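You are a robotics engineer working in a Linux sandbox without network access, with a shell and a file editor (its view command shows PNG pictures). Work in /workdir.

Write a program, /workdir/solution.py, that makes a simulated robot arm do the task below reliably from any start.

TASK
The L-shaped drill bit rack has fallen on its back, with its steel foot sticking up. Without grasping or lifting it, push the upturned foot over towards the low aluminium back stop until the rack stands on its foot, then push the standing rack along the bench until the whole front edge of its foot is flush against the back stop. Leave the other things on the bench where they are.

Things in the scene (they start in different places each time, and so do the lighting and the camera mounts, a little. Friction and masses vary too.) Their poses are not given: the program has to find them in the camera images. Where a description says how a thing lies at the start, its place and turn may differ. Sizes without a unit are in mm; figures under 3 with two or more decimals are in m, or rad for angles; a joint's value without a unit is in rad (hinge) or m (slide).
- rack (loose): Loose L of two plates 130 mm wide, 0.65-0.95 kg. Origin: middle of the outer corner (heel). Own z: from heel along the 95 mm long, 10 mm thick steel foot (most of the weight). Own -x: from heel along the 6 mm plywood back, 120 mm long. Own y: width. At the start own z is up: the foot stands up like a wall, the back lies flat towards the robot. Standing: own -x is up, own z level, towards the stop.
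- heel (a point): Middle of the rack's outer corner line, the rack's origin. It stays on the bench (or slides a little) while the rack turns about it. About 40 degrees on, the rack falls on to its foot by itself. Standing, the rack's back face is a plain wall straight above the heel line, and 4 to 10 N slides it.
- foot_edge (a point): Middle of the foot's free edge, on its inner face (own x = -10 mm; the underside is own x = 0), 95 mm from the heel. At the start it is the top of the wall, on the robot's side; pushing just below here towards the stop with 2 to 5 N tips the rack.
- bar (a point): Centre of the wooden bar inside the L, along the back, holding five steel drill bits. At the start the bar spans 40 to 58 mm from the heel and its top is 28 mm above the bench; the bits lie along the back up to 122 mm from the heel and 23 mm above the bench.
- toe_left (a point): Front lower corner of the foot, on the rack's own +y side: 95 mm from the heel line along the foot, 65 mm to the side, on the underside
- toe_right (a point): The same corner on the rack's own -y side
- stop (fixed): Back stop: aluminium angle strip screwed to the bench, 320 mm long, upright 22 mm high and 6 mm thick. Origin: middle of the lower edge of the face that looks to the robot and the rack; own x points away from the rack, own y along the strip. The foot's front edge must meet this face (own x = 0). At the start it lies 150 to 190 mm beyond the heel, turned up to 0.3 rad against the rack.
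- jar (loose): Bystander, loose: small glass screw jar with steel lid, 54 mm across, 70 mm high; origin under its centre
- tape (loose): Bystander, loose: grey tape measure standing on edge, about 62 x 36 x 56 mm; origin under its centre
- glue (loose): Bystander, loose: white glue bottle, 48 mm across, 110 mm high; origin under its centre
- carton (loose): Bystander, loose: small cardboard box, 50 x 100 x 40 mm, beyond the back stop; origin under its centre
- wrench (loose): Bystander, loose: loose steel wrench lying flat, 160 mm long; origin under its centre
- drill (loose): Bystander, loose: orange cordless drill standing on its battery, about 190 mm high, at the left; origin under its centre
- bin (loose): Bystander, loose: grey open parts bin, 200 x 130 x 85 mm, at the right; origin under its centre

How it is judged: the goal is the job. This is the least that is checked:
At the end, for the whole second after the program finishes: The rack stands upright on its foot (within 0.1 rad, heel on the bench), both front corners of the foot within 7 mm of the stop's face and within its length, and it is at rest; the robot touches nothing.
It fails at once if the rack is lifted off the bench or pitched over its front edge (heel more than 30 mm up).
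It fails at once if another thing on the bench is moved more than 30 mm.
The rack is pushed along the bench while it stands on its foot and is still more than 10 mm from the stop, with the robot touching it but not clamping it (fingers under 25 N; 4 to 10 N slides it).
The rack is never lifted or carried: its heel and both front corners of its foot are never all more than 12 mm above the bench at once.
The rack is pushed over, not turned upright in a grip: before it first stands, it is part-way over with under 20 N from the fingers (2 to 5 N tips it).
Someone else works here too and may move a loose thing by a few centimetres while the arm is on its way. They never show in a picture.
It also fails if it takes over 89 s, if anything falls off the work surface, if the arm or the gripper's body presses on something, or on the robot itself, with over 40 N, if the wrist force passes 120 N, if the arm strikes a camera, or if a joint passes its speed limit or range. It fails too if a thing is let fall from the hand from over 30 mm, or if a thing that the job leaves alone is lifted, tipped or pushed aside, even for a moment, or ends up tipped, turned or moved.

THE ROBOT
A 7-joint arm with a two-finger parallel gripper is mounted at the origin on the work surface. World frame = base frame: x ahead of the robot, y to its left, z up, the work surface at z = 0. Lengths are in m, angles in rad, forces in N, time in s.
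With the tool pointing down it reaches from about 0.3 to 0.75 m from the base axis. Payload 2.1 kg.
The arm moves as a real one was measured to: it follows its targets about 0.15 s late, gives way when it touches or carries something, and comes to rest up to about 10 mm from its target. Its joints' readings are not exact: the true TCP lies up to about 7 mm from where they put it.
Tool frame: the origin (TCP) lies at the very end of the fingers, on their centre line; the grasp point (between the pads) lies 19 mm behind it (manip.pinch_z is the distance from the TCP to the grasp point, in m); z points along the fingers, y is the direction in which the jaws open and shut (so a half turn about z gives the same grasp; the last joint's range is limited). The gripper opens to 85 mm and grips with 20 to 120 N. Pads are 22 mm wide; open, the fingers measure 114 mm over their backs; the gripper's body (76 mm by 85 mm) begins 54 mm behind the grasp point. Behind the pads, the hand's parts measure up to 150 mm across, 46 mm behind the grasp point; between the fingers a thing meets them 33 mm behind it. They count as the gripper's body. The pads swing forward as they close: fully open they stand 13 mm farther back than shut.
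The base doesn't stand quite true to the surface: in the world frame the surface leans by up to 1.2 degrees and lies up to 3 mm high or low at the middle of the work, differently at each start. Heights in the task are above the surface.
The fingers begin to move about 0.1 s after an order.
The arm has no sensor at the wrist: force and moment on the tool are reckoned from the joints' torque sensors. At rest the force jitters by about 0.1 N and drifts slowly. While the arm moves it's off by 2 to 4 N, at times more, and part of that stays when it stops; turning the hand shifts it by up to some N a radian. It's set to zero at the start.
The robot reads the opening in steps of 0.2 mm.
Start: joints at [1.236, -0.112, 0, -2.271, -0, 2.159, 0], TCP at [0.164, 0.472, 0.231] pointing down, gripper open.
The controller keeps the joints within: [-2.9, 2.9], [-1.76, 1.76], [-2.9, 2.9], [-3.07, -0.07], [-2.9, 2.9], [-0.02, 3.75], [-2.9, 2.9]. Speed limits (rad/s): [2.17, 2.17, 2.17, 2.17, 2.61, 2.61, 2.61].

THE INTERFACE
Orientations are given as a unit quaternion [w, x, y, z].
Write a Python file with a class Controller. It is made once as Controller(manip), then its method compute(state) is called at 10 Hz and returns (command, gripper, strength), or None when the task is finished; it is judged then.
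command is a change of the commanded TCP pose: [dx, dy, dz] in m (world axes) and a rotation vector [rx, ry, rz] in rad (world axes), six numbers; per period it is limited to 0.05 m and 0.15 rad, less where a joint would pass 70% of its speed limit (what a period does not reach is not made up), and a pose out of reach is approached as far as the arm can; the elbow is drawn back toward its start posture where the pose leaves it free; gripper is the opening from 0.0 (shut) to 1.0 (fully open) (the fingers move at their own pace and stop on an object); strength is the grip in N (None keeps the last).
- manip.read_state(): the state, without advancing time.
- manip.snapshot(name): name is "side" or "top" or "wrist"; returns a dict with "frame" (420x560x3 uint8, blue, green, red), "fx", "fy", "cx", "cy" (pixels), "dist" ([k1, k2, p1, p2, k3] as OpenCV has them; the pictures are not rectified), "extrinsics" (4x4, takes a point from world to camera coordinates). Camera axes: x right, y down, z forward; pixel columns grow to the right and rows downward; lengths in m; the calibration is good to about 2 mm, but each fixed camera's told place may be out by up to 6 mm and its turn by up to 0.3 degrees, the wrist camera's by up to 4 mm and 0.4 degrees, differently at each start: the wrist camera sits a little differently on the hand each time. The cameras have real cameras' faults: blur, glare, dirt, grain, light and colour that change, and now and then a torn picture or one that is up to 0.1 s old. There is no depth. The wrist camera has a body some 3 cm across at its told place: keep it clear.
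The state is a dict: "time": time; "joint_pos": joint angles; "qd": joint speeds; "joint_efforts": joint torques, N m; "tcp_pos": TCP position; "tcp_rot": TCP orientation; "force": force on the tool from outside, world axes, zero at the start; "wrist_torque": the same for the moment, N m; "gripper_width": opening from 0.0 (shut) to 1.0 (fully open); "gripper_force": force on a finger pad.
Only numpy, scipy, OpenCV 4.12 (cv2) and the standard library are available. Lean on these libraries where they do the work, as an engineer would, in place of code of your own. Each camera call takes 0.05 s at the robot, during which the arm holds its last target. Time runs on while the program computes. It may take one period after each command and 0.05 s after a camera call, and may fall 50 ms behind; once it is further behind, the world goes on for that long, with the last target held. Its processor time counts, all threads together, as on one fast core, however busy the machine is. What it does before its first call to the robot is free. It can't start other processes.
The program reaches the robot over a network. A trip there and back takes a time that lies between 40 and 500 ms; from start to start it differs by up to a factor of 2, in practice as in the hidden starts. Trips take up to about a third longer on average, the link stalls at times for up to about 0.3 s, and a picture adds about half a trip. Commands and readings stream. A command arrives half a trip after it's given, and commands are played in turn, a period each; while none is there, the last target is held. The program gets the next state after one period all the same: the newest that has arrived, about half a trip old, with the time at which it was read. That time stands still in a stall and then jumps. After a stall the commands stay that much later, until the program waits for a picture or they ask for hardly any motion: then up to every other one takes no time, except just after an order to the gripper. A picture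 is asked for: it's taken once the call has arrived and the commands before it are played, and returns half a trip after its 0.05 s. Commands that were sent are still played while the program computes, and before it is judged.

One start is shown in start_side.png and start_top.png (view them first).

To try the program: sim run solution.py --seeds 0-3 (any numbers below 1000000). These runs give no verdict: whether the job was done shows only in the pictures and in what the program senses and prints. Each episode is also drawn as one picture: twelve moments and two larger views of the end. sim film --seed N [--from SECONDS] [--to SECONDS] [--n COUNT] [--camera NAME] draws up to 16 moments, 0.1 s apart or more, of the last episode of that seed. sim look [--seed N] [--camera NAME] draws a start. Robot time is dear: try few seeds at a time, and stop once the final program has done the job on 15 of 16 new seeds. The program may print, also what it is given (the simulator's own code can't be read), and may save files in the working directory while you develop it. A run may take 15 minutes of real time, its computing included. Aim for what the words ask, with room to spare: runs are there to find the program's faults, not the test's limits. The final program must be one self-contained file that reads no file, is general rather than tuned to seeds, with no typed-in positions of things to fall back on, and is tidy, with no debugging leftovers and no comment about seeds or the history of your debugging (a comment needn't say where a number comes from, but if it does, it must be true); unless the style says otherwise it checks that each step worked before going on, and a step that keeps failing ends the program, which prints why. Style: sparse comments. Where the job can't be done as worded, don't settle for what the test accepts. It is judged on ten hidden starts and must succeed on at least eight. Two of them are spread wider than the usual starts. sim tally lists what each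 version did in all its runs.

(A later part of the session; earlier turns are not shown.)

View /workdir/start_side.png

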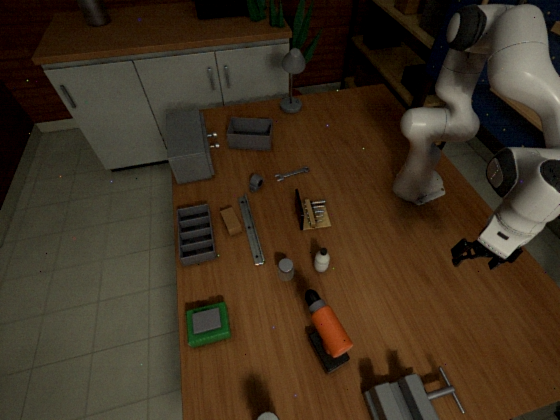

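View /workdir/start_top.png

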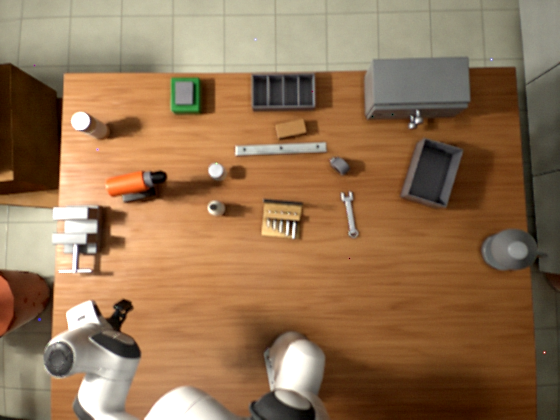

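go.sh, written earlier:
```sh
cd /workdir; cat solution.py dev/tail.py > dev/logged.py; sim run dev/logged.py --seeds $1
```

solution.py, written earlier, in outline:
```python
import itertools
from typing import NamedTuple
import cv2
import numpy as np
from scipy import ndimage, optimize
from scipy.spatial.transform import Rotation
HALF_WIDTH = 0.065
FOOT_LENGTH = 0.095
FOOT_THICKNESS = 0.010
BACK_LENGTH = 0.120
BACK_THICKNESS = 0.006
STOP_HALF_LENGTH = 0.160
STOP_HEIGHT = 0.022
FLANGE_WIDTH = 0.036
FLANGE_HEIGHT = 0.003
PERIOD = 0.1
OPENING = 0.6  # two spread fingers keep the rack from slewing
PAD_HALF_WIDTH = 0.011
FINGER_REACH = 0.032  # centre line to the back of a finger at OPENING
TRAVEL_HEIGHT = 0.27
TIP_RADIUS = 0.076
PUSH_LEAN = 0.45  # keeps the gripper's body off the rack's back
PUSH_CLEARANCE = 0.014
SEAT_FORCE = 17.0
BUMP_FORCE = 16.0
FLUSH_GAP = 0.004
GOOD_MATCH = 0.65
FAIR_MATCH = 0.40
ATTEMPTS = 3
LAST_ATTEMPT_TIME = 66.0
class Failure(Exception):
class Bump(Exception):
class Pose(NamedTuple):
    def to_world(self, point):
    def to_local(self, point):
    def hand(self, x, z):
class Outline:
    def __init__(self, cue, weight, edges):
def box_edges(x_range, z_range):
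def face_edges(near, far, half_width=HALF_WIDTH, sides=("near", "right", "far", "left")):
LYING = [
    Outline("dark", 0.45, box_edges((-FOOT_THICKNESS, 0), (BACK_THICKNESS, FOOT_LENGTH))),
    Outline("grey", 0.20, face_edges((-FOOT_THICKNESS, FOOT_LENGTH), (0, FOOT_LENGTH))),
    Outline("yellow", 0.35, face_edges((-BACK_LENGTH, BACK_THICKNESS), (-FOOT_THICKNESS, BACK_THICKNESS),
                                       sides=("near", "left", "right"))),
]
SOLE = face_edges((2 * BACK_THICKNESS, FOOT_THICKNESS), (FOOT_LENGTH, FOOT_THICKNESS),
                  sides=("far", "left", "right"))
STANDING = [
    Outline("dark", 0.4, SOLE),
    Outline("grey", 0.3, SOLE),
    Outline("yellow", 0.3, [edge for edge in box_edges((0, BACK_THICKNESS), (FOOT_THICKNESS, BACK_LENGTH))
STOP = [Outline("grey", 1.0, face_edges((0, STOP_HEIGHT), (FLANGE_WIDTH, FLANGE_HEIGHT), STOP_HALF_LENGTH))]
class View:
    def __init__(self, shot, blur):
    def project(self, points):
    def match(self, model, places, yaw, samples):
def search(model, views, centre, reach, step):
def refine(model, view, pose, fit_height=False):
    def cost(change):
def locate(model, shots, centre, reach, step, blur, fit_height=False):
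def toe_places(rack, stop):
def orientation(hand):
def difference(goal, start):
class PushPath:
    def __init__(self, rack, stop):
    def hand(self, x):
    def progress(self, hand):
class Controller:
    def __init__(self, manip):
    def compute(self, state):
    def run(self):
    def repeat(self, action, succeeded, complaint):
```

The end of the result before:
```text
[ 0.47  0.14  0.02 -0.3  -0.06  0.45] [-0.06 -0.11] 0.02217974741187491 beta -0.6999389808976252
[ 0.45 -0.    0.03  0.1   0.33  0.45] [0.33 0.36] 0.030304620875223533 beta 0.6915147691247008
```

```bash
cd /workdir; sh dev/go.sh 0
```

```text
seed 0: ran (44.46 s, 3.52 s of it while the program computed)
  peaks (forces smoothed over 0.04 s; joint_speed as a share of its limit): {'wrist_N': 26.13, 'joint_speed': 0.52}
  printed:
    t=0.0 top
    t=0.0 side
        LYING ['top', 'side'] 0.78 [ 0.503 -0.002  0.    -0.092]
        STOP ['top', 'side'] 0.96 [ 0.646 -0.072  0.    -0.246]
    t=6.1 wrist
        LYING ['wrist'] 0.86 [ 0.511 -0.012  0.004 -0.091]
        STAND ['wrist'] 0.40 [ 0.433 -0.009  0.    -0.089]
    t=8.4 wrist
        LYING ['wrist'] 0.85 [ 0.509 -0.008  0.002 -0.086]
        STAND ['wrist'] 0.34 [ 0.444  0.03   0.004 -0.09 ]
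    t=18.8 wrist
        LYING ['wrist'] 0.37 [ 0.552 -0.01  -0.003 -0.086]
        STAND ['wrist'] 0.49 [ 0.514 -0.017  0.002 -0.101]
    t=18.8 wrist
        LYING ['wrist'] 0.36 [ 0.552 -0.01  -0.002 -0.083]
        STAND ['wrist'] 0.49 [ 0.514 -0.017  0.002 -0.101]
    t=18.8 side
        LYING ['side'] 0.24 [ 0.538 -0.013  0.002 -0.504]
        STAND ['side'] 0.75 [ 0.504  0.006  0.002 -0.086]
    Gaps from the foot's corners to the stop: 73.2 and 52.6 mm.
    t=40.8 wrist
        LYING ['wrist'] 0.34 [ 0.604 -0.051 -0.002 -0.267]
        STAND ['wrist'] 0.45 [ 0.569 -0.031  0.002 -0.286]
    t=40.8 wrist
        LYING ['wrist'] 0.35 [ 0.604 -0.051 -0.002 -0.265]
        STAND ['wrist'] 0.49 [ 0.569 -0.035  0.002 -0.233]
    t=40.8 side
        LYING ['side'] 0.38 [ 0.648 -0.037  0.002 -0.255]
        STAND ['side'] 0.73 [ 0.56  -0.012  0.002 -0.231]
        STOP ['side'] 0.74 [ 0.643 -0.061  0.002 -0.231]
    Gaps from the foot's corners to the stop: -3.0 and -3.0 mm.
    Gaps from the foot's corners to the stop: -3.0 and -3.0 mm.
    Done: the rack stands flush against the stop.
    /workdir/data/run_1799214236462.pkl
seed 0 drawn, picture: /workdir/pics/film_14_0.png
1 run
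```

```bash
cd /workdir; cat > dev/rev.py <<'E'
import sys,pickle,glob
sys.path[:0]=['.']
from solution import *
np.set_printoptions(precision=3,suppress=True,linewidth=220)
MOD=dict(LYING=LYING,STAND=STANDING,STOP=STOP)
def draw(shot,items,k=1):
    M=np.array([[shot["fx"], 0, shot["cx"]], [0, shot["fy"], shot["cy"]], [0, 0, 1]])
    im=cv2.undistort(shot['frame'],M,np.array(shot['dist'])); v=View(shot,1)
    im=cv2.resize(im,None,fx=k,fy=k,interpolation=cv2.INTER_CUBIC)
    for model,pose in items:
        for part in model:
            a=v.project(pose.to_world(part.start.astype(float)));b=v.project(pose.to_world(part.end.astype(float)))
            for p,q in zip(a,b):
              for t in np.linspace(0,1,12): cv2.circle(im,tuple(np.int32(((p+t*(q-p)+.5)*k-.5)*16)),14,(0,255,0),-1,cv2.LINE_AA,4)
    return im
def sheet(f,n,out='/tmp/a.png'):
    while len(f)%n: f.append(f[0]*0)
    cv2.imwrite(out,np.vstack([np.hstack(f[i:i+n]) for i in range(0,len(f),n)]))
if __name__=='__main__':
    pics,log,fits=pickle.load(open(sys.argv[1],'rb'))
    f=[]
    for p in pics[2:]:
        F=[x for x in fits if p['id'] in x[1]]
        best=max([x for x in F if x[0]!='STOP'],key=lambda x:x[2])
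        f.append(draw(p,[(MOD[x[0]],Pose(*x[3])) for x in [best]+[x for x in F if x[0]=='STOP']]))
    sheet(f,3)
    if len(sys.argv)>2:
      for s in log[::int(sys.argv[2])]:
        if s['time']>8: print('%.1f'%s['time'],s['phase'][:20].ljust(20),s['hand'],np.round((s['hand']-s['target'])*1000).astype(int),np.round(s['force'],1),'%.1f'%s['gripper_force'],np.round(s['joint_pos'],2))
E
python3 dev/rev.py data/run_1799214236462.pkl 3
```

View /tmp/a.png

View /workdir/pics/film_14_0.png

```text
8.2 tip_over/wait        [ 0.507 -0.014  0.158 -0.098 -0.021 -0.019] [ -4  -2   0  -7 -21 -19] [ 3.9 -4.1  0. ] 0.0 [ 0.19  0.03 -0.21 -2.31 -0.02  2.31  0.09]
9.2 tip_over/move        [ 0.507 -0.014  0.158 -0.098 -0.02  -0.019] [  8  -4   4  -8 -20 -19] [ 3.4 -4.6  0.4] 0.0 [ 0.15  0.03 -0.17 -2.31 -0.02  2.32  0.09]
9.4 tip_over/move        [ 0.507 -0.014  0.158 -0.098 -0.02  -0.019] [ 45  -9  17 -11 -20 -19] [ 3.5 -4.7  0.5] 0.0 [ 0.15  0.03 -0.17 -2.31 -0.02  2.32  0.09]
9.8 tip_over/move        [ 0.485 -0.009  0.142 -0.09  -0.018 -0.039] [ 35  -6   6  -4 -18 -39] [ 5.2 -5.1  0.2] 0.0 [ 0.14  0.01 -0.15 -2.38 -0.02  2.34  0.09]
10.1 tip_over/move        [ 0.453 -0.003  0.133 -0.081 -0.007 -0.039] [  1   0  17   4  -7 -39] [ 3.9 -3.3  0.6] 0.0 [ 0.13 -0.06 -0.13 -2.49 -0.02  2.39  0.09]
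10.4 tip_over/move        [ 0.447 -0.003  0.131 -0.082 -0.004 -0.024] [ -6   1  39   4  -4 -24] [ 4.2 -4.   0.1] 0.0 [ 0.11 -0.08 -0.12 -2.53 -0.02  2.42  0.09]
10.7 tip_over/move        [ 0.446 -0.003  0.11  -0.081 -0.008 -0.019] [ -9   0  31   5  -8 -19] [ 3.9 -4.   0.6] 0.0 [ 0.1  -0.04 -0.11 -2.55 -0.02  2.49  0.09]
11.0 tip_over/settle/wait [ 0.448 -0.005  0.085 -0.081 -0.014 -0.019] [ -6  -1   6   5 -14 -19] [ 4.1 -4.1 -1.8] 0.0 [ 0.09  0.02 -0.1  -2.55 -0.02  2.55  0.09]
11.3 tip_over/settle/wait [ 0.449 -0.005  0.079 -0.081 -0.014 -0.017] [ -5  -1   0   4 -14 -17] [ 2.2 -5.  -1.4] 0.0 [ 0.09  0.04 -0.09 -2.55 -0.02  2.57  0.09]
11.6 tip_over/settle      [ 0.45  -0.005  0.079 -0.082 -0.014 -0.016] [ -5  -1   0   4 -14 -16] [ 2.3 -4.7 -1.3] 0.0 [ 0.08  0.04 -0.08 -2.55 -0.02  2.57  0.09]
11.9 tip_over/settle/wait [ 0.451 -0.004  0.079 -0.087 -0.01  -0.01 ] [ -3  -1   1  -1 -10 -10] [ 3.9 -4.8 -1.3] 0.0 [ 0.07  0.04 -0.08 -2.55 -0.01  2.58  0.09]
12.2 tip_over/settle/wait [ 0.454 -0.003  0.08  -0.095 -0.001 -0.   ] [ 0  0  2 -9 -1  0] [ 3.8 -4.7 -1.2] 0.0 [ 0.06  0.04 -0.07 -2.55  0.    2.59  0.09]
12.5 tip_over             [ 0.454 -0.003  0.08  -0.095 -0.001  0.   ] [-5  1  2 -9 -1  0] [ 3.6 -4.4 -0.9] 0.0 [ 0.06  0.04 -0.06 -2.55  0.    2.59  0.09]
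12.8 tip_over             [ 0.454 -0.003  0.08  -0.095 -0.     0.   ] [-18   2   2  -9   0   0] [ 3.7 -4.3 -0.9] 0.0 [ 0.05  0.04 -0.06 -2.55  0.    2.59  0.09]
13.1 tip_over             [ 0.462 -0.004  0.082 -0.095 -0.     0.009] [-24   2   3 -10   0   9] [ 3.7 -3.8 -0.4] 0.0 [ 0.04  0.05 -0.05 -2.53  0.    2.59  0.08]
13.4 tip_over             [ 0.477 -0.005  0.081 -0.096 -0.     0.017] [-22   2   2 -10   0  17] [ 1.6 -4.2 -0.2] 0.0 [ 0.04  0.09 -0.05 -2.49  0.    2.59  0.08]
13.7 tip_over             [ 0.49  -0.007  0.081 -0.093 -0.     0.024] [-23   2   3  -7   0  24] [ 0.6 -4.7  0.8] 1.5 [ 0.03  0.12 -0.05 -2.46  0.01  2.59  0.08]
14.0 tip_over             [ 0.504 -0.008  0.08  -0.093 -0.001  0.03 ] [-22   1   6  -7  -1  30] [ 1.1 -3.6  0.4] 1.1 [ 0.03  0.15 -0.04 -2.41  0.01  2.59  0.07]
14.3 tip_over             [ 0.518 -0.01   0.077 -0.094 -0.002  0.031] [-20   1   9  -8  -2  31] [ 1.2 -4.6 -0.6] 0.7 [ 0.02  0.19 -0.04 -2.37  0.01  2.58  0.07]
14.6 tip_over             [ 0.532 -0.011  0.073 -0.095 -0.002  0.034] [-18   1   9  -9  -2  34] [ 2.8 -5.3 -0.6] 0.4 [ 0.02  0.23 -0.04 -2.32  0.01  2.58  0.07]
14.9 tip_over             [ 0.544 -0.012  0.067 -0.095 -0.003  0.035] [-19   1   3 -10  -3  35] [ 3.8 -4.8 -0. ] 0.0 [ 0.01  0.27 -0.03 -2.28  0.01  2.58  0.07]
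15.2 tip_over             [ 0.559 -0.013  0.065 -0.096 -0.003  0.039] [-18   1   1 -10  -3  39] [ 3.  -5.2  0.9] 0.0 [ 0.01  0.3  -0.03 -2.23  0.01  2.57  0.07]
15.5 tip_over/wait        [ 0.571 -0.014  0.065 -0.097 -0.003  0.039] [-14   1   2 -11  -3  39] [ 2.3 -4.8 -0. ] 0.0 [ 0.    0.33 -0.03 -2.18  0.01  2.55  0.07]
15.8 tip_over/wait        [ 0.585 -0.015  0.065 -0.097 -0.003  0.039] [  0   0   2 -11  -3  39] [ 3.4 -3.8 -1.1] 0.0 [ 0.    0.36 -0.03 -2.13  0.01  2.53  0.07]
16.1 tip_over/wait        [ 0.59  -0.015  0.063 -0.097 -0.002  0.035] [  4  -1   0 -12  -2  35] [ 3.2 -3.3 -0.3] 0.0 [-0.    0.38 -0.02 -2.11  0.01  2.53  0.07]
16.4 inspect/move         [ 0.59  -0.015  0.063 -0.097 -0.002  0.035] [  4   0 -23 -12  -2  35] [ 2.8 -3.6 -0.1] 0.0 [-0.    0.38 -0.02 -2.11  0.01  2.52  0.07]
16.7 inspect/move         [ 0.591 -0.015  0.065 -0.097 -0.001  0.035] [  6   0 -70 -12  -1  35] [ 2.4 -3.2 -1. ] 0.0 [-0.01  0.38 -0.02 -2.11  0.01  2.52  0.07]
17.0 inspect/move         [ 0.598 -0.015  0.087 -0.098 -0.     0.037] [ 13  -1 -92 -12   0  37] [ 4.3 -5.3 -1.1] 0.0 [-0.01  0.35 -0.02 -2.08  0.01  2.47  0.07]
17.3 inspect/move         [ 0.598 -0.015  0.143 -0.098  0.002  0.039] [ 11   0 -53 -12   2  39] [ 3.8 -4.  -0.3] 0.0 [-0.01  0.26 -0.02 -2.05  0.01  2.35  0.07]
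17.6 inspect/move         [ 0.596 -0.014  0.182 -0.098  0.004  0.037] [-11   2 -69 -12   4  37] [ 2.8 -4.  -1.2] 0.0 [-0.01  0.2  -0.02 -2.03  0.01  2.26  0.07]
17.9 inspect/wait         [ 0.6   -0.015  0.198 -0.098  0.004  0.036] [-14   2 -75 -13   4  36] [ 4.3 -3.9 -3.2] 0.0 [-0.01  0.19 -0.02 -1.99  0.01  2.22  0.07]
18.2 inspect/wait         [ 0.619 -0.016  0.26  -0.1    0.006  0.048] [  5   1 -12 -14   6  48] [ 2.9 -5.5  0.6] 0.0 [-0.01  0.18 -0.02 -1.85  0.01  2.07  0.07]
18.5 inspect/wait         [ 0.62  -0.016  0.272 -0.1    0.005  0.036] [  6   1   0 -14   5  36] [ 4.2 -5.4  0.5] 0.0 [-0.01  0.18 -0.02 -1.81  0.01  2.02  0.07]
18.8 push_home/move       [ 0.619 -0.016  0.271 -0.1    0.005  0.033] [  8   0   0 -14   5  33] [ 3.7 -4.7  0. ] 0.0 [-0.01  0.18 -0.02 -1.81  0.01  2.02  0.07]
21.1 push_home/move       [ 0.62  -0.016  0.271 -0.1    0.005  0.033] [ 42  -5  16 -14   5  33] [ 4.3 -4.5  0. ] 0.0 [-0.01  0.18 -0.02 -1.81  0.01  2.02  0.07]
21.4 push_home/move       [ 0.612 -0.015  0.262 -0.098  0.004  0.014] [ 90 -12  35 -12   4  14] [ 5.  -5.   0.5] 0.0 [-0.01  0.18 -0.01 -1.83  0.01  2.02  0.07]
21.7 push_home/move       [ 0.569 -0.008  0.24  -0.089  0.003 -0.029] [103 -15  40  -3   3 -29] [ 3.8 -4.3  0.2] 0.0 [-0.01  0.1  -0.   -1.98  0.01  2.05  0.07]
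22.0 push_home/move       [ 0.507  0.001  0.211 -0.075  0.002 -0.038] [ 75 -12  27  11   2 -38] [ 4.  -4.5 -0.7] 0.0 [-0.01 -0.04  0.01 -2.24  0.01  2.16  0.07]
22.3 push_home/move       [ 0.454  0.007  0.187 -0.072 -0.002 -0.032] [ 25  -6  11  14  -2 -32] [ 4.7 -4.5 -0.3] 0.0 [-0.01 -0.16  0.03 -2.44  0.01  2.25  0.08]
22.6 push_home/move       [ 0.433  0.01   0.178 -0.072 -0.003 -0.016] [  4  -3  32  14  -3 -16] [ 3.5 -4.6 -0.6] 0.0 [-0.   -0.22  0.03 -2.54  0.01  2.3   0.09]
22.9 push_home/move       [ 0.429  0.009  0.168 -0.072 -0.002 -0.005] [ 0 -3 62 14 -2 -5] [ 4.2 -3.3  0.8] 0.0 [-0.   -0.22  0.03 -2.57  0.01  2.34  0.09]
23.2 push_home/move       [ 0.427  0.01   0.132 -0.072 -0.001 -0.003] [-2 -3 59 14 -1 -3] [ 3.1 -3.2  1.2] 0.0 [-0.   -0.15  0.03 -2.61  0.01  2.45  0.09]
23.5 push_home/move       [ 0.428  0.01   0.093 -0.072  0.001 -0.005] [-2 -2 36 15  1 -5] [ 3.4 -4.3 -0.4] 0.0 [-0.   -0.06  0.03 -2.63  0.01  2.57  0.09]
23.8 push_home/move       [ 0.429  0.011  0.064 -0.072  0.003 -0.005] [ -2  -2   8  14  15 -21] [ 3.7 -4.4 -1.1] 0.0 [-0.    0.03  0.03 -2.63  0.01  2.65  0.09]
24.1 push_home/move       [ 0.43   0.011  0.057 -0.072  0.004 -0.001] [ -4  -2   3  14  49 -62] [ 3.7 -4.5 -1.9] 0.0 [-0.    0.05  0.03 -2.63  0.01  2.68  0.09]
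24.4 push_home/move       [ 0.433  0.015  0.057 -0.082  0.001  0.02 ] [  -6    2    7    4   93 -104] [ 4.  -5.5  0.4] 0.0 [ 0.01  0.05  0.03 -2.64 -0.01  2.71  0.12]
24.7 push_home/move       [ 0.435  0.015  0.056 -0.082 -0.017  0.043] [ -10    1   10    4  130 -156] [ 2.4 -4.   0.4] 0.0 [ 0.01  0.05  0.03 -2.65 -0.06  2.74  0.17]
25.0 push_home/move       [ 0.439  0.014  0.052 -0.079 -0.067  0.099] [ -12    0   11    7  137 -178] [ 4.3 -4.9  0.1] 0.0 [ 0.03  0.05  0.01 -2.68 -0.24  2.81  0.34]
25.3 push_home/move       [ 0.445  0.013  0.048 -0.077 -0.133  0.178] [ -12   -1   10    9  123 -171] [ 3.5 -3.5  1.1] 0.0 [ 0.08  0.07 -0.06 -2.69 -0.59  2.88  0.65]
25.6 push_home/move       [ 0.446  0.013  0.044 -0.077 -0.189  0.255] [ -15   -1    9    9  110 -151] [ 4.  -4.6  1.2] 0.0 [ 0.14  0.09 -0.15 -2.68 -0.98  2.91  1.  ]
25.9 push_home/move       [ 0.453  0.017  0.039 -0.076 -0.23   0.334] [ -11    2    7   10   96 -108] [ 3.5 -4.   1.4] 0.0 [ 0.2   0.13 -0.19 -2.64 -1.33  2.91  1.33]
26.2 push_home/settle/wai [ 0.457  0.017  0.034 -0.074 -0.261  0.388] [ -7   3   2  12  70 -62] [ 2.8 -5.   1. ] 0.0 [ 0.22  0.16 -0.2  -2.61 -1.55  2.89  1.55]
26.5 push_home/settle/wai [ 0.462  0.016  0.032 -0.075 -0.294  0.43 ] [ -3   2   0  11  37 -20] [ 2.3 -4.5  2. ] 0.0 [ 0.23  0.17 -0.18 -2.59 -1.67  2.85  1.68]
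26.8 push_home/settle/wai [ 0.464  0.018  0.032 -0.076 -0.308  0.448] [-1  3  0 10 23 -2] [ 3.2 -4.9  1.3] 0.0 [ 0.23  0.17 -0.17 -2.59 -1.7   2.83  1.72]
26.9 push_home/settle     [ 0.465  0.018  0.032 -0.076 -0.31   0.45 ] [ 0  3  0 10 21  0] [ 2.8 -5.2  1.1] 0.0 [ 0.22  0.17 -0.16 -2.59 -1.7   2.82  1.72]
27.4 push_home/settle/wai [ 0.465  0.018  0.032 -0.077 -0.311  0.45 ] [ 0  3  0  9 21  0] [ 3.6 -4.5  0.9] 0.0 [ 0.2   0.17 -0.13 -2.59 -1.71  2.82  1.72]
27.7 push_home/settle/wai [ 0.465  0.016  0.032 -0.08  -0.319  0.453] [ 0  1  0  6 12  3] [ 2.9 -3.9  0.8] 0.0 [ 0.18  0.17 -0.12 -2.59 -1.71  2.81  1.72]
28.0 push_home            [ 0.466  0.014  0.032 -0.082 -0.332  0.458] [-1  1  1  4  0  8] [ 2.1 -3.6  1.4] 0.0 [ 0.17  0.17 -0.1  -2.59 -1.71  2.79  1.72]
28.3 push_home            [ 0.466  0.014  0.032 -0.083 -0.332  0.458] [-9  2  0  3  0  8] [ 2.2 -3.6  1.4] 0.0 [ 0.16  0.17 -0.09 -2.59 -1.71  2.79  1.72]
28.4 push_home            [ 0.466  0.014  0.032 -0.083 -0.332  0.458] [-16   4   0   3   0   8] [ 2.3 -3.5  1.5] 0.0 [ 0.16  0.17 -0.09 -2.59 -1.71  2.79  1.72]
28.9 push_home            [ 0.475  0.011  0.034 -0.094 -0.33   0.467] [-14   3   2  -8   2  17] [ 2.6 -3.5  2.1] 0.0 [ 0.14  0.19 -0.07 -2.57 -1.71  2.79  1.72]
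29.2 push_home            [ 0.483  0.009  0.034 -0.098 -0.33   0.472] [-14   3   2  -5  -3  22] [ 3.  -4.3  1.6] 0.0 [ 0.13  0.2  -0.07 -2.55 -1.71  2.79  1.72]
29.5 push_home            [ 0.49   0.007  0.034 -0.099 -0.333  0.472] [-13   2   2  15 -20  22] [ 3.  -4.2  1.4] 0.0 [ 0.12  0.21 -0.06 -2.53 -1.69  2.79  1.7 ]
29.8 push_home            [ 0.497  0.005  0.033 -0.101 -0.336  0.469] [-14   2   1  34 -36  19] [-1.9 -1.   5.8] 2.8 [ 0.11  0.23 -0.06 -2.51 -1.67  2.79  1.67]
30.1 push_home            [ 0.497  0.005  0.033 -0.114 -0.33   0.458] [-21   3   1  42 -44   8] [-2.7 -1.3  3. ] 2.8 [ 0.1   0.23 -0.05 -2.5  -1.63  2.79  1.64]
30.4 push_home            [ 0.505  0.004  0.033 -0.134 -0.322  0.456] [-20   4   1  43 -49   6] [-2.2 -0.6  3.3] 3.3 [ 0.09  0.24 -0.05 -2.48 -1.59  2.79  1.62]
30.7 push_home            [ 0.512  0.002  0.033 -0.156 -0.309  0.452] [-21   4   1  42 -50   2] [-3.2 -0.8  5.4] 3.5 [ 0.09  0.26 -0.05 -2.46 -1.55  2.79  1.6 ]
31.0 push_home            [ 0.519  0.     0.032 -0.176 -0.297  0.45 ] [-21   3   0  44 -51   0] [-3.  -1.9  4.3] 3.5 [ 0.08  0.27 -0.05 -2.44 -1.51  2.8   1.58]
31.3 push_home            [ 0.526 -0.001  0.032 -0.195 -0.283  0.449] [-22   3   0  45 -51  -1] [-2.3 -1.9  3.1] 3.4 [ 0.07  0.28 -0.05 -2.43 -1.48  2.81  1.56]
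31.6 push_home            [ 0.533 -0.003  0.032 -0.215 -0.268  0.447] [-19   3   0  31 -40  -3] [-3.6 -2.3  3.6] 3.3 [ 0.06  0.3  -0.05 -2.41 -1.45  2.82  1.55]
31.9 push_home            [ 0.54  -0.004  0.031 -0.233 -0.253  0.446] [-16   2  -1  12 -25  -4] [-1.8 -3.   3.3] 3.2 [ 0.06  0.31 -0.05 -2.39 -1.42  2.82  1.54]
32.2 push_home            [ 0.546 -0.006  0.031 -0.242 -0.244  0.445] [-14   2  -1   4 -15  -5] [-3.7 -2.3  4.3] 3.6 [ 0.06  0.32 -0.06 -2.37 -1.4   2.83  1.52]
32.5 push_home            [ 0.548 -0.007  0.031 -0.24  -0.24   0.444] [-14   2  -1   5 -11  -6] [-4.4 -2.1  4. ] 3.7 [ 0.06  0.33 -0.06 -2.37 -1.39  2.84  1.51]
32.8 push_home            [ 0.552 -0.008  0.031 -0.239 -0.236  0.444] [-14   1  -1   7  -8  -6] [-4.4 -2.9  5. ] 3.6 [ 0.06  0.33 -0.07 -2.36 -1.38  2.85  1.5 ]
33.1 push_home            [ 0.555 -0.009  0.031 -0.239 -0.233  0.443] [-14   1  -1   7  -4  -7] [-4.1 -2.3  4.7] 3.4 [ 0.06  0.34 -0.08 -2.35 -1.37  2.86  1.49]
33.4 push_home            [ 0.557 -0.009  0.031 -0.24  -0.231  0.442] [-16   2  -1   5  -3  -8] [-7.2 -2.1  6.2] 5.4 [ 0.07  0.34 -0.08 -2.34 -1.36  2.86  1.48]
33.7 push_home            [ 0.557 -0.01   0.031 -0.241 -0.231  0.439] [-20   2  -1   4  -2 -11] [-10.1  -1.7   6.8] 6.8 [ 0.07  0.34 -0.09 -2.34 -1.35  2.86  1.47]
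34.0 push_home            [ 0.557 -0.01   0.031 -0.242 -0.231  0.436] [-23   3  -1   3  -3 -14] [-13.2  -1.6   8.2] 8.3 [ 0.08  0.34 -0.1  -2.34 -1.33  2.86  1.46]
34.3 push_home/move       [ 0.557 -0.01   0.031 -0.243 -0.232  0.434] [-19   2  -1  -2   0 -16] [-16.3  -1.1   9.6] 9.9 [ 0.09  0.34 -0.11 -2.34 -1.32  2.86  1.45]
34.6 push_home/move       [ 0.557 -0.01   0.031 -0.244 -0.232  0.432] [  0  -2  -1 -21  11 -18] [-19.3  -0.9  11.1] 11.5 [ 0.1   0.35 -0.12 -2.34 -1.31  2.86  1.44]
34.9 push_home/move       [ 0.557 -0.01   0.031 -0.242 -0.234  0.432] [ 19  -7  -1 -38  21 -18] [-15.9  -2.2  10.2] 9.7 [ 0.11  0.35 -0.13 -2.34 -1.31  2.87  1.44]
35.2 push_home/move       [ 0.556 -0.009  0.031 -0.228 -0.244  0.437] [ 23  -8  -1 -28  13 -10] [-0.8 -5.4  2.7] 1.8 [ 0.14  0.35 -0.15 -2.35 -1.33  2.87  1.45]
35.5 push_home/move       [ 0.549 -0.002  0.026 -0.195 -0.252  0.443] [ 19  -1  -9   5 -19  36] [ 3.7 -5.   2.1] 0.0 [ 0.16  0.35 -0.17 -2.36 -1.41  2.88  1.51]
35.8 push_home/move       [ 0.542  0.     0.023 -0.186 -0.256  0.441] [ 19   0 -16  15 -65 108] [ 3.3 -5.   1.8] 0.0 [ 0.17  0.34 -0.17 -2.37 -1.44  2.88  1.54]
36.1 push_home/move       [ 0.542  0.001  0.027 -0.195 -0.245  0.434] [  27   -1  -19    5 -106  193] [ 3.8 -4.2  2.4] 0.0 [ 0.17  0.33 -0.17 -2.38 -1.4   2.88  1.5 ]
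36.4 push_home/move       [ 0.537 -0.     0.033 -0.202 -0.207  0.365] [  31   -3  -20   -2 -123  219] [ 3.4 -4.6  0.4] 0.0 [ 0.12  0.3  -0.13 -2.41 -1.14  2.89  1.25]
36.7 push_home/move       [ 0.532  0.004  0.039 -0.201 -0.141  0.285] [  32   -1  -19   -1 -104  221] [ 3.4 -4.5  0.7] 0.0 [ 0.02  0.27 -0.03 -2.44 -0.81  2.89  0.94]
37.0 push_home/move       [ 0.523  0.005  0.045 -0.202 -0.075  0.192] [ 29   0 -16  -2 -69 180] [ 4.2 -5.1 -0.8] 0.0 [-0.1   0.24  0.09 -2.45 -0.46  2.84  0.62]
37.3 inspect/move         [ 0.512  0.005  0.051 -0.203 -0.03   0.11 ] [ 18   0 -14  -3 -30 110] [ 3.5 -5.5  0.1] 0.0 [-0.16  0.22  0.17 -2.45 -0.23  2.75  0.41]
37.6 inspect/move         [ 0.506  0.006  0.055 -0.202  0.002  0.05 ] [ 13   1 -46  -2   2  50] [ 4.4 -5.9 -0.9] 0.0 [-0.18  0.21  0.19 -2.42 -0.11  2.68  0.3 ]
37.9 inspect/move         [ 0.505  0.007  0.057 -0.2    0.015  0.027] [ 11   2 -95   0  15  27] [ 3.3 -5.7 -0.1] 0.0 [-0.18  0.21  0.19 -2.41 -0.06  2.65  0.25]
38.2 inspect/move         [ 0.509  0.006  0.083 -0.202  0.016  0.028] [  15    0 -104   -2   16   28] [ 4.6 -5.7 -0.3] 0.0 [-0.18  0.15  0.19 -2.4  -0.04  2.58  0.23]
38.5 inspect/move         [ 0.509  0.006  0.137 -0.202  0.011  0.031] [  5   3 -57  -2  11  31] [ 3.5 -4.  -0.8] 0.0 [-0.18  0.04  0.19 -2.37 -0.    2.44  0.21]
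38.8 inspect/move         [ 0.506  0.005  0.179 -0.202  0.007  0.031] [-39  11 -35  -2   7  31] [ 3.8 -5.6 -0.1] 0.0 [-0.16 -0.04  0.17 -2.35  0.01  2.33  0.2 ]
39.1 inspect/move         [ 0.508  0.004  0.189 -0.203  0.007  0.032] [-93  21 -51  -3   7  32] [ 2.5 -1.9 -0.6] 0.0 [-0.15 -0.06  0.16 -2.33  0.01  2.31  0.2 ]
39.4 inspect/move         [ 0.538 -0.001  0.212 -0.207  0.018  0.049] [-111   25  -51   -6   18   49] [ 3.6 -4.7  0.8] 0.0 [-0.14 -0.01  0.14 -2.22  0.01  2.26  0.19]
39.7 inspect/move         [ 0.595 -0.011  0.238 -0.21   0.034  0.051] [-75  20 -35 -10  34  51] [ 5.2 -5.1 -0.7] 0.0 [-0.14  0.12  0.12 -1.99  0.01  2.16  0.18]
40.0 inspect/wait         [ 0.645 -0.019  0.259 -0.211  0.044  0.046] [-26  11 -13 -11  44  46] [ 4.7 -5.3 -0.4] 0.0 [-0.13  0.25  0.1  -1.75  0.01  2.05  0.17]
40.3 inspect/wait         [ 0.674 -0.024  0.27  -0.211  0.046  0.033] [  3   6  -3 -10  46  33] [ 3.4 -4.4  0.2] 0.0 [-0.13  0.35  0.09 -1.57  0.01  1.96  0.17]
40.6 inspect/wait         [ 0.677 -0.024  0.27  -0.21   0.043  0.023] [ 7  7 -3 -9 43 23] [ 3.5 -3.2  0.1] 0.0 [-0.12  0.37  0.08 -1.54  0.01  1.94  0.17]
```

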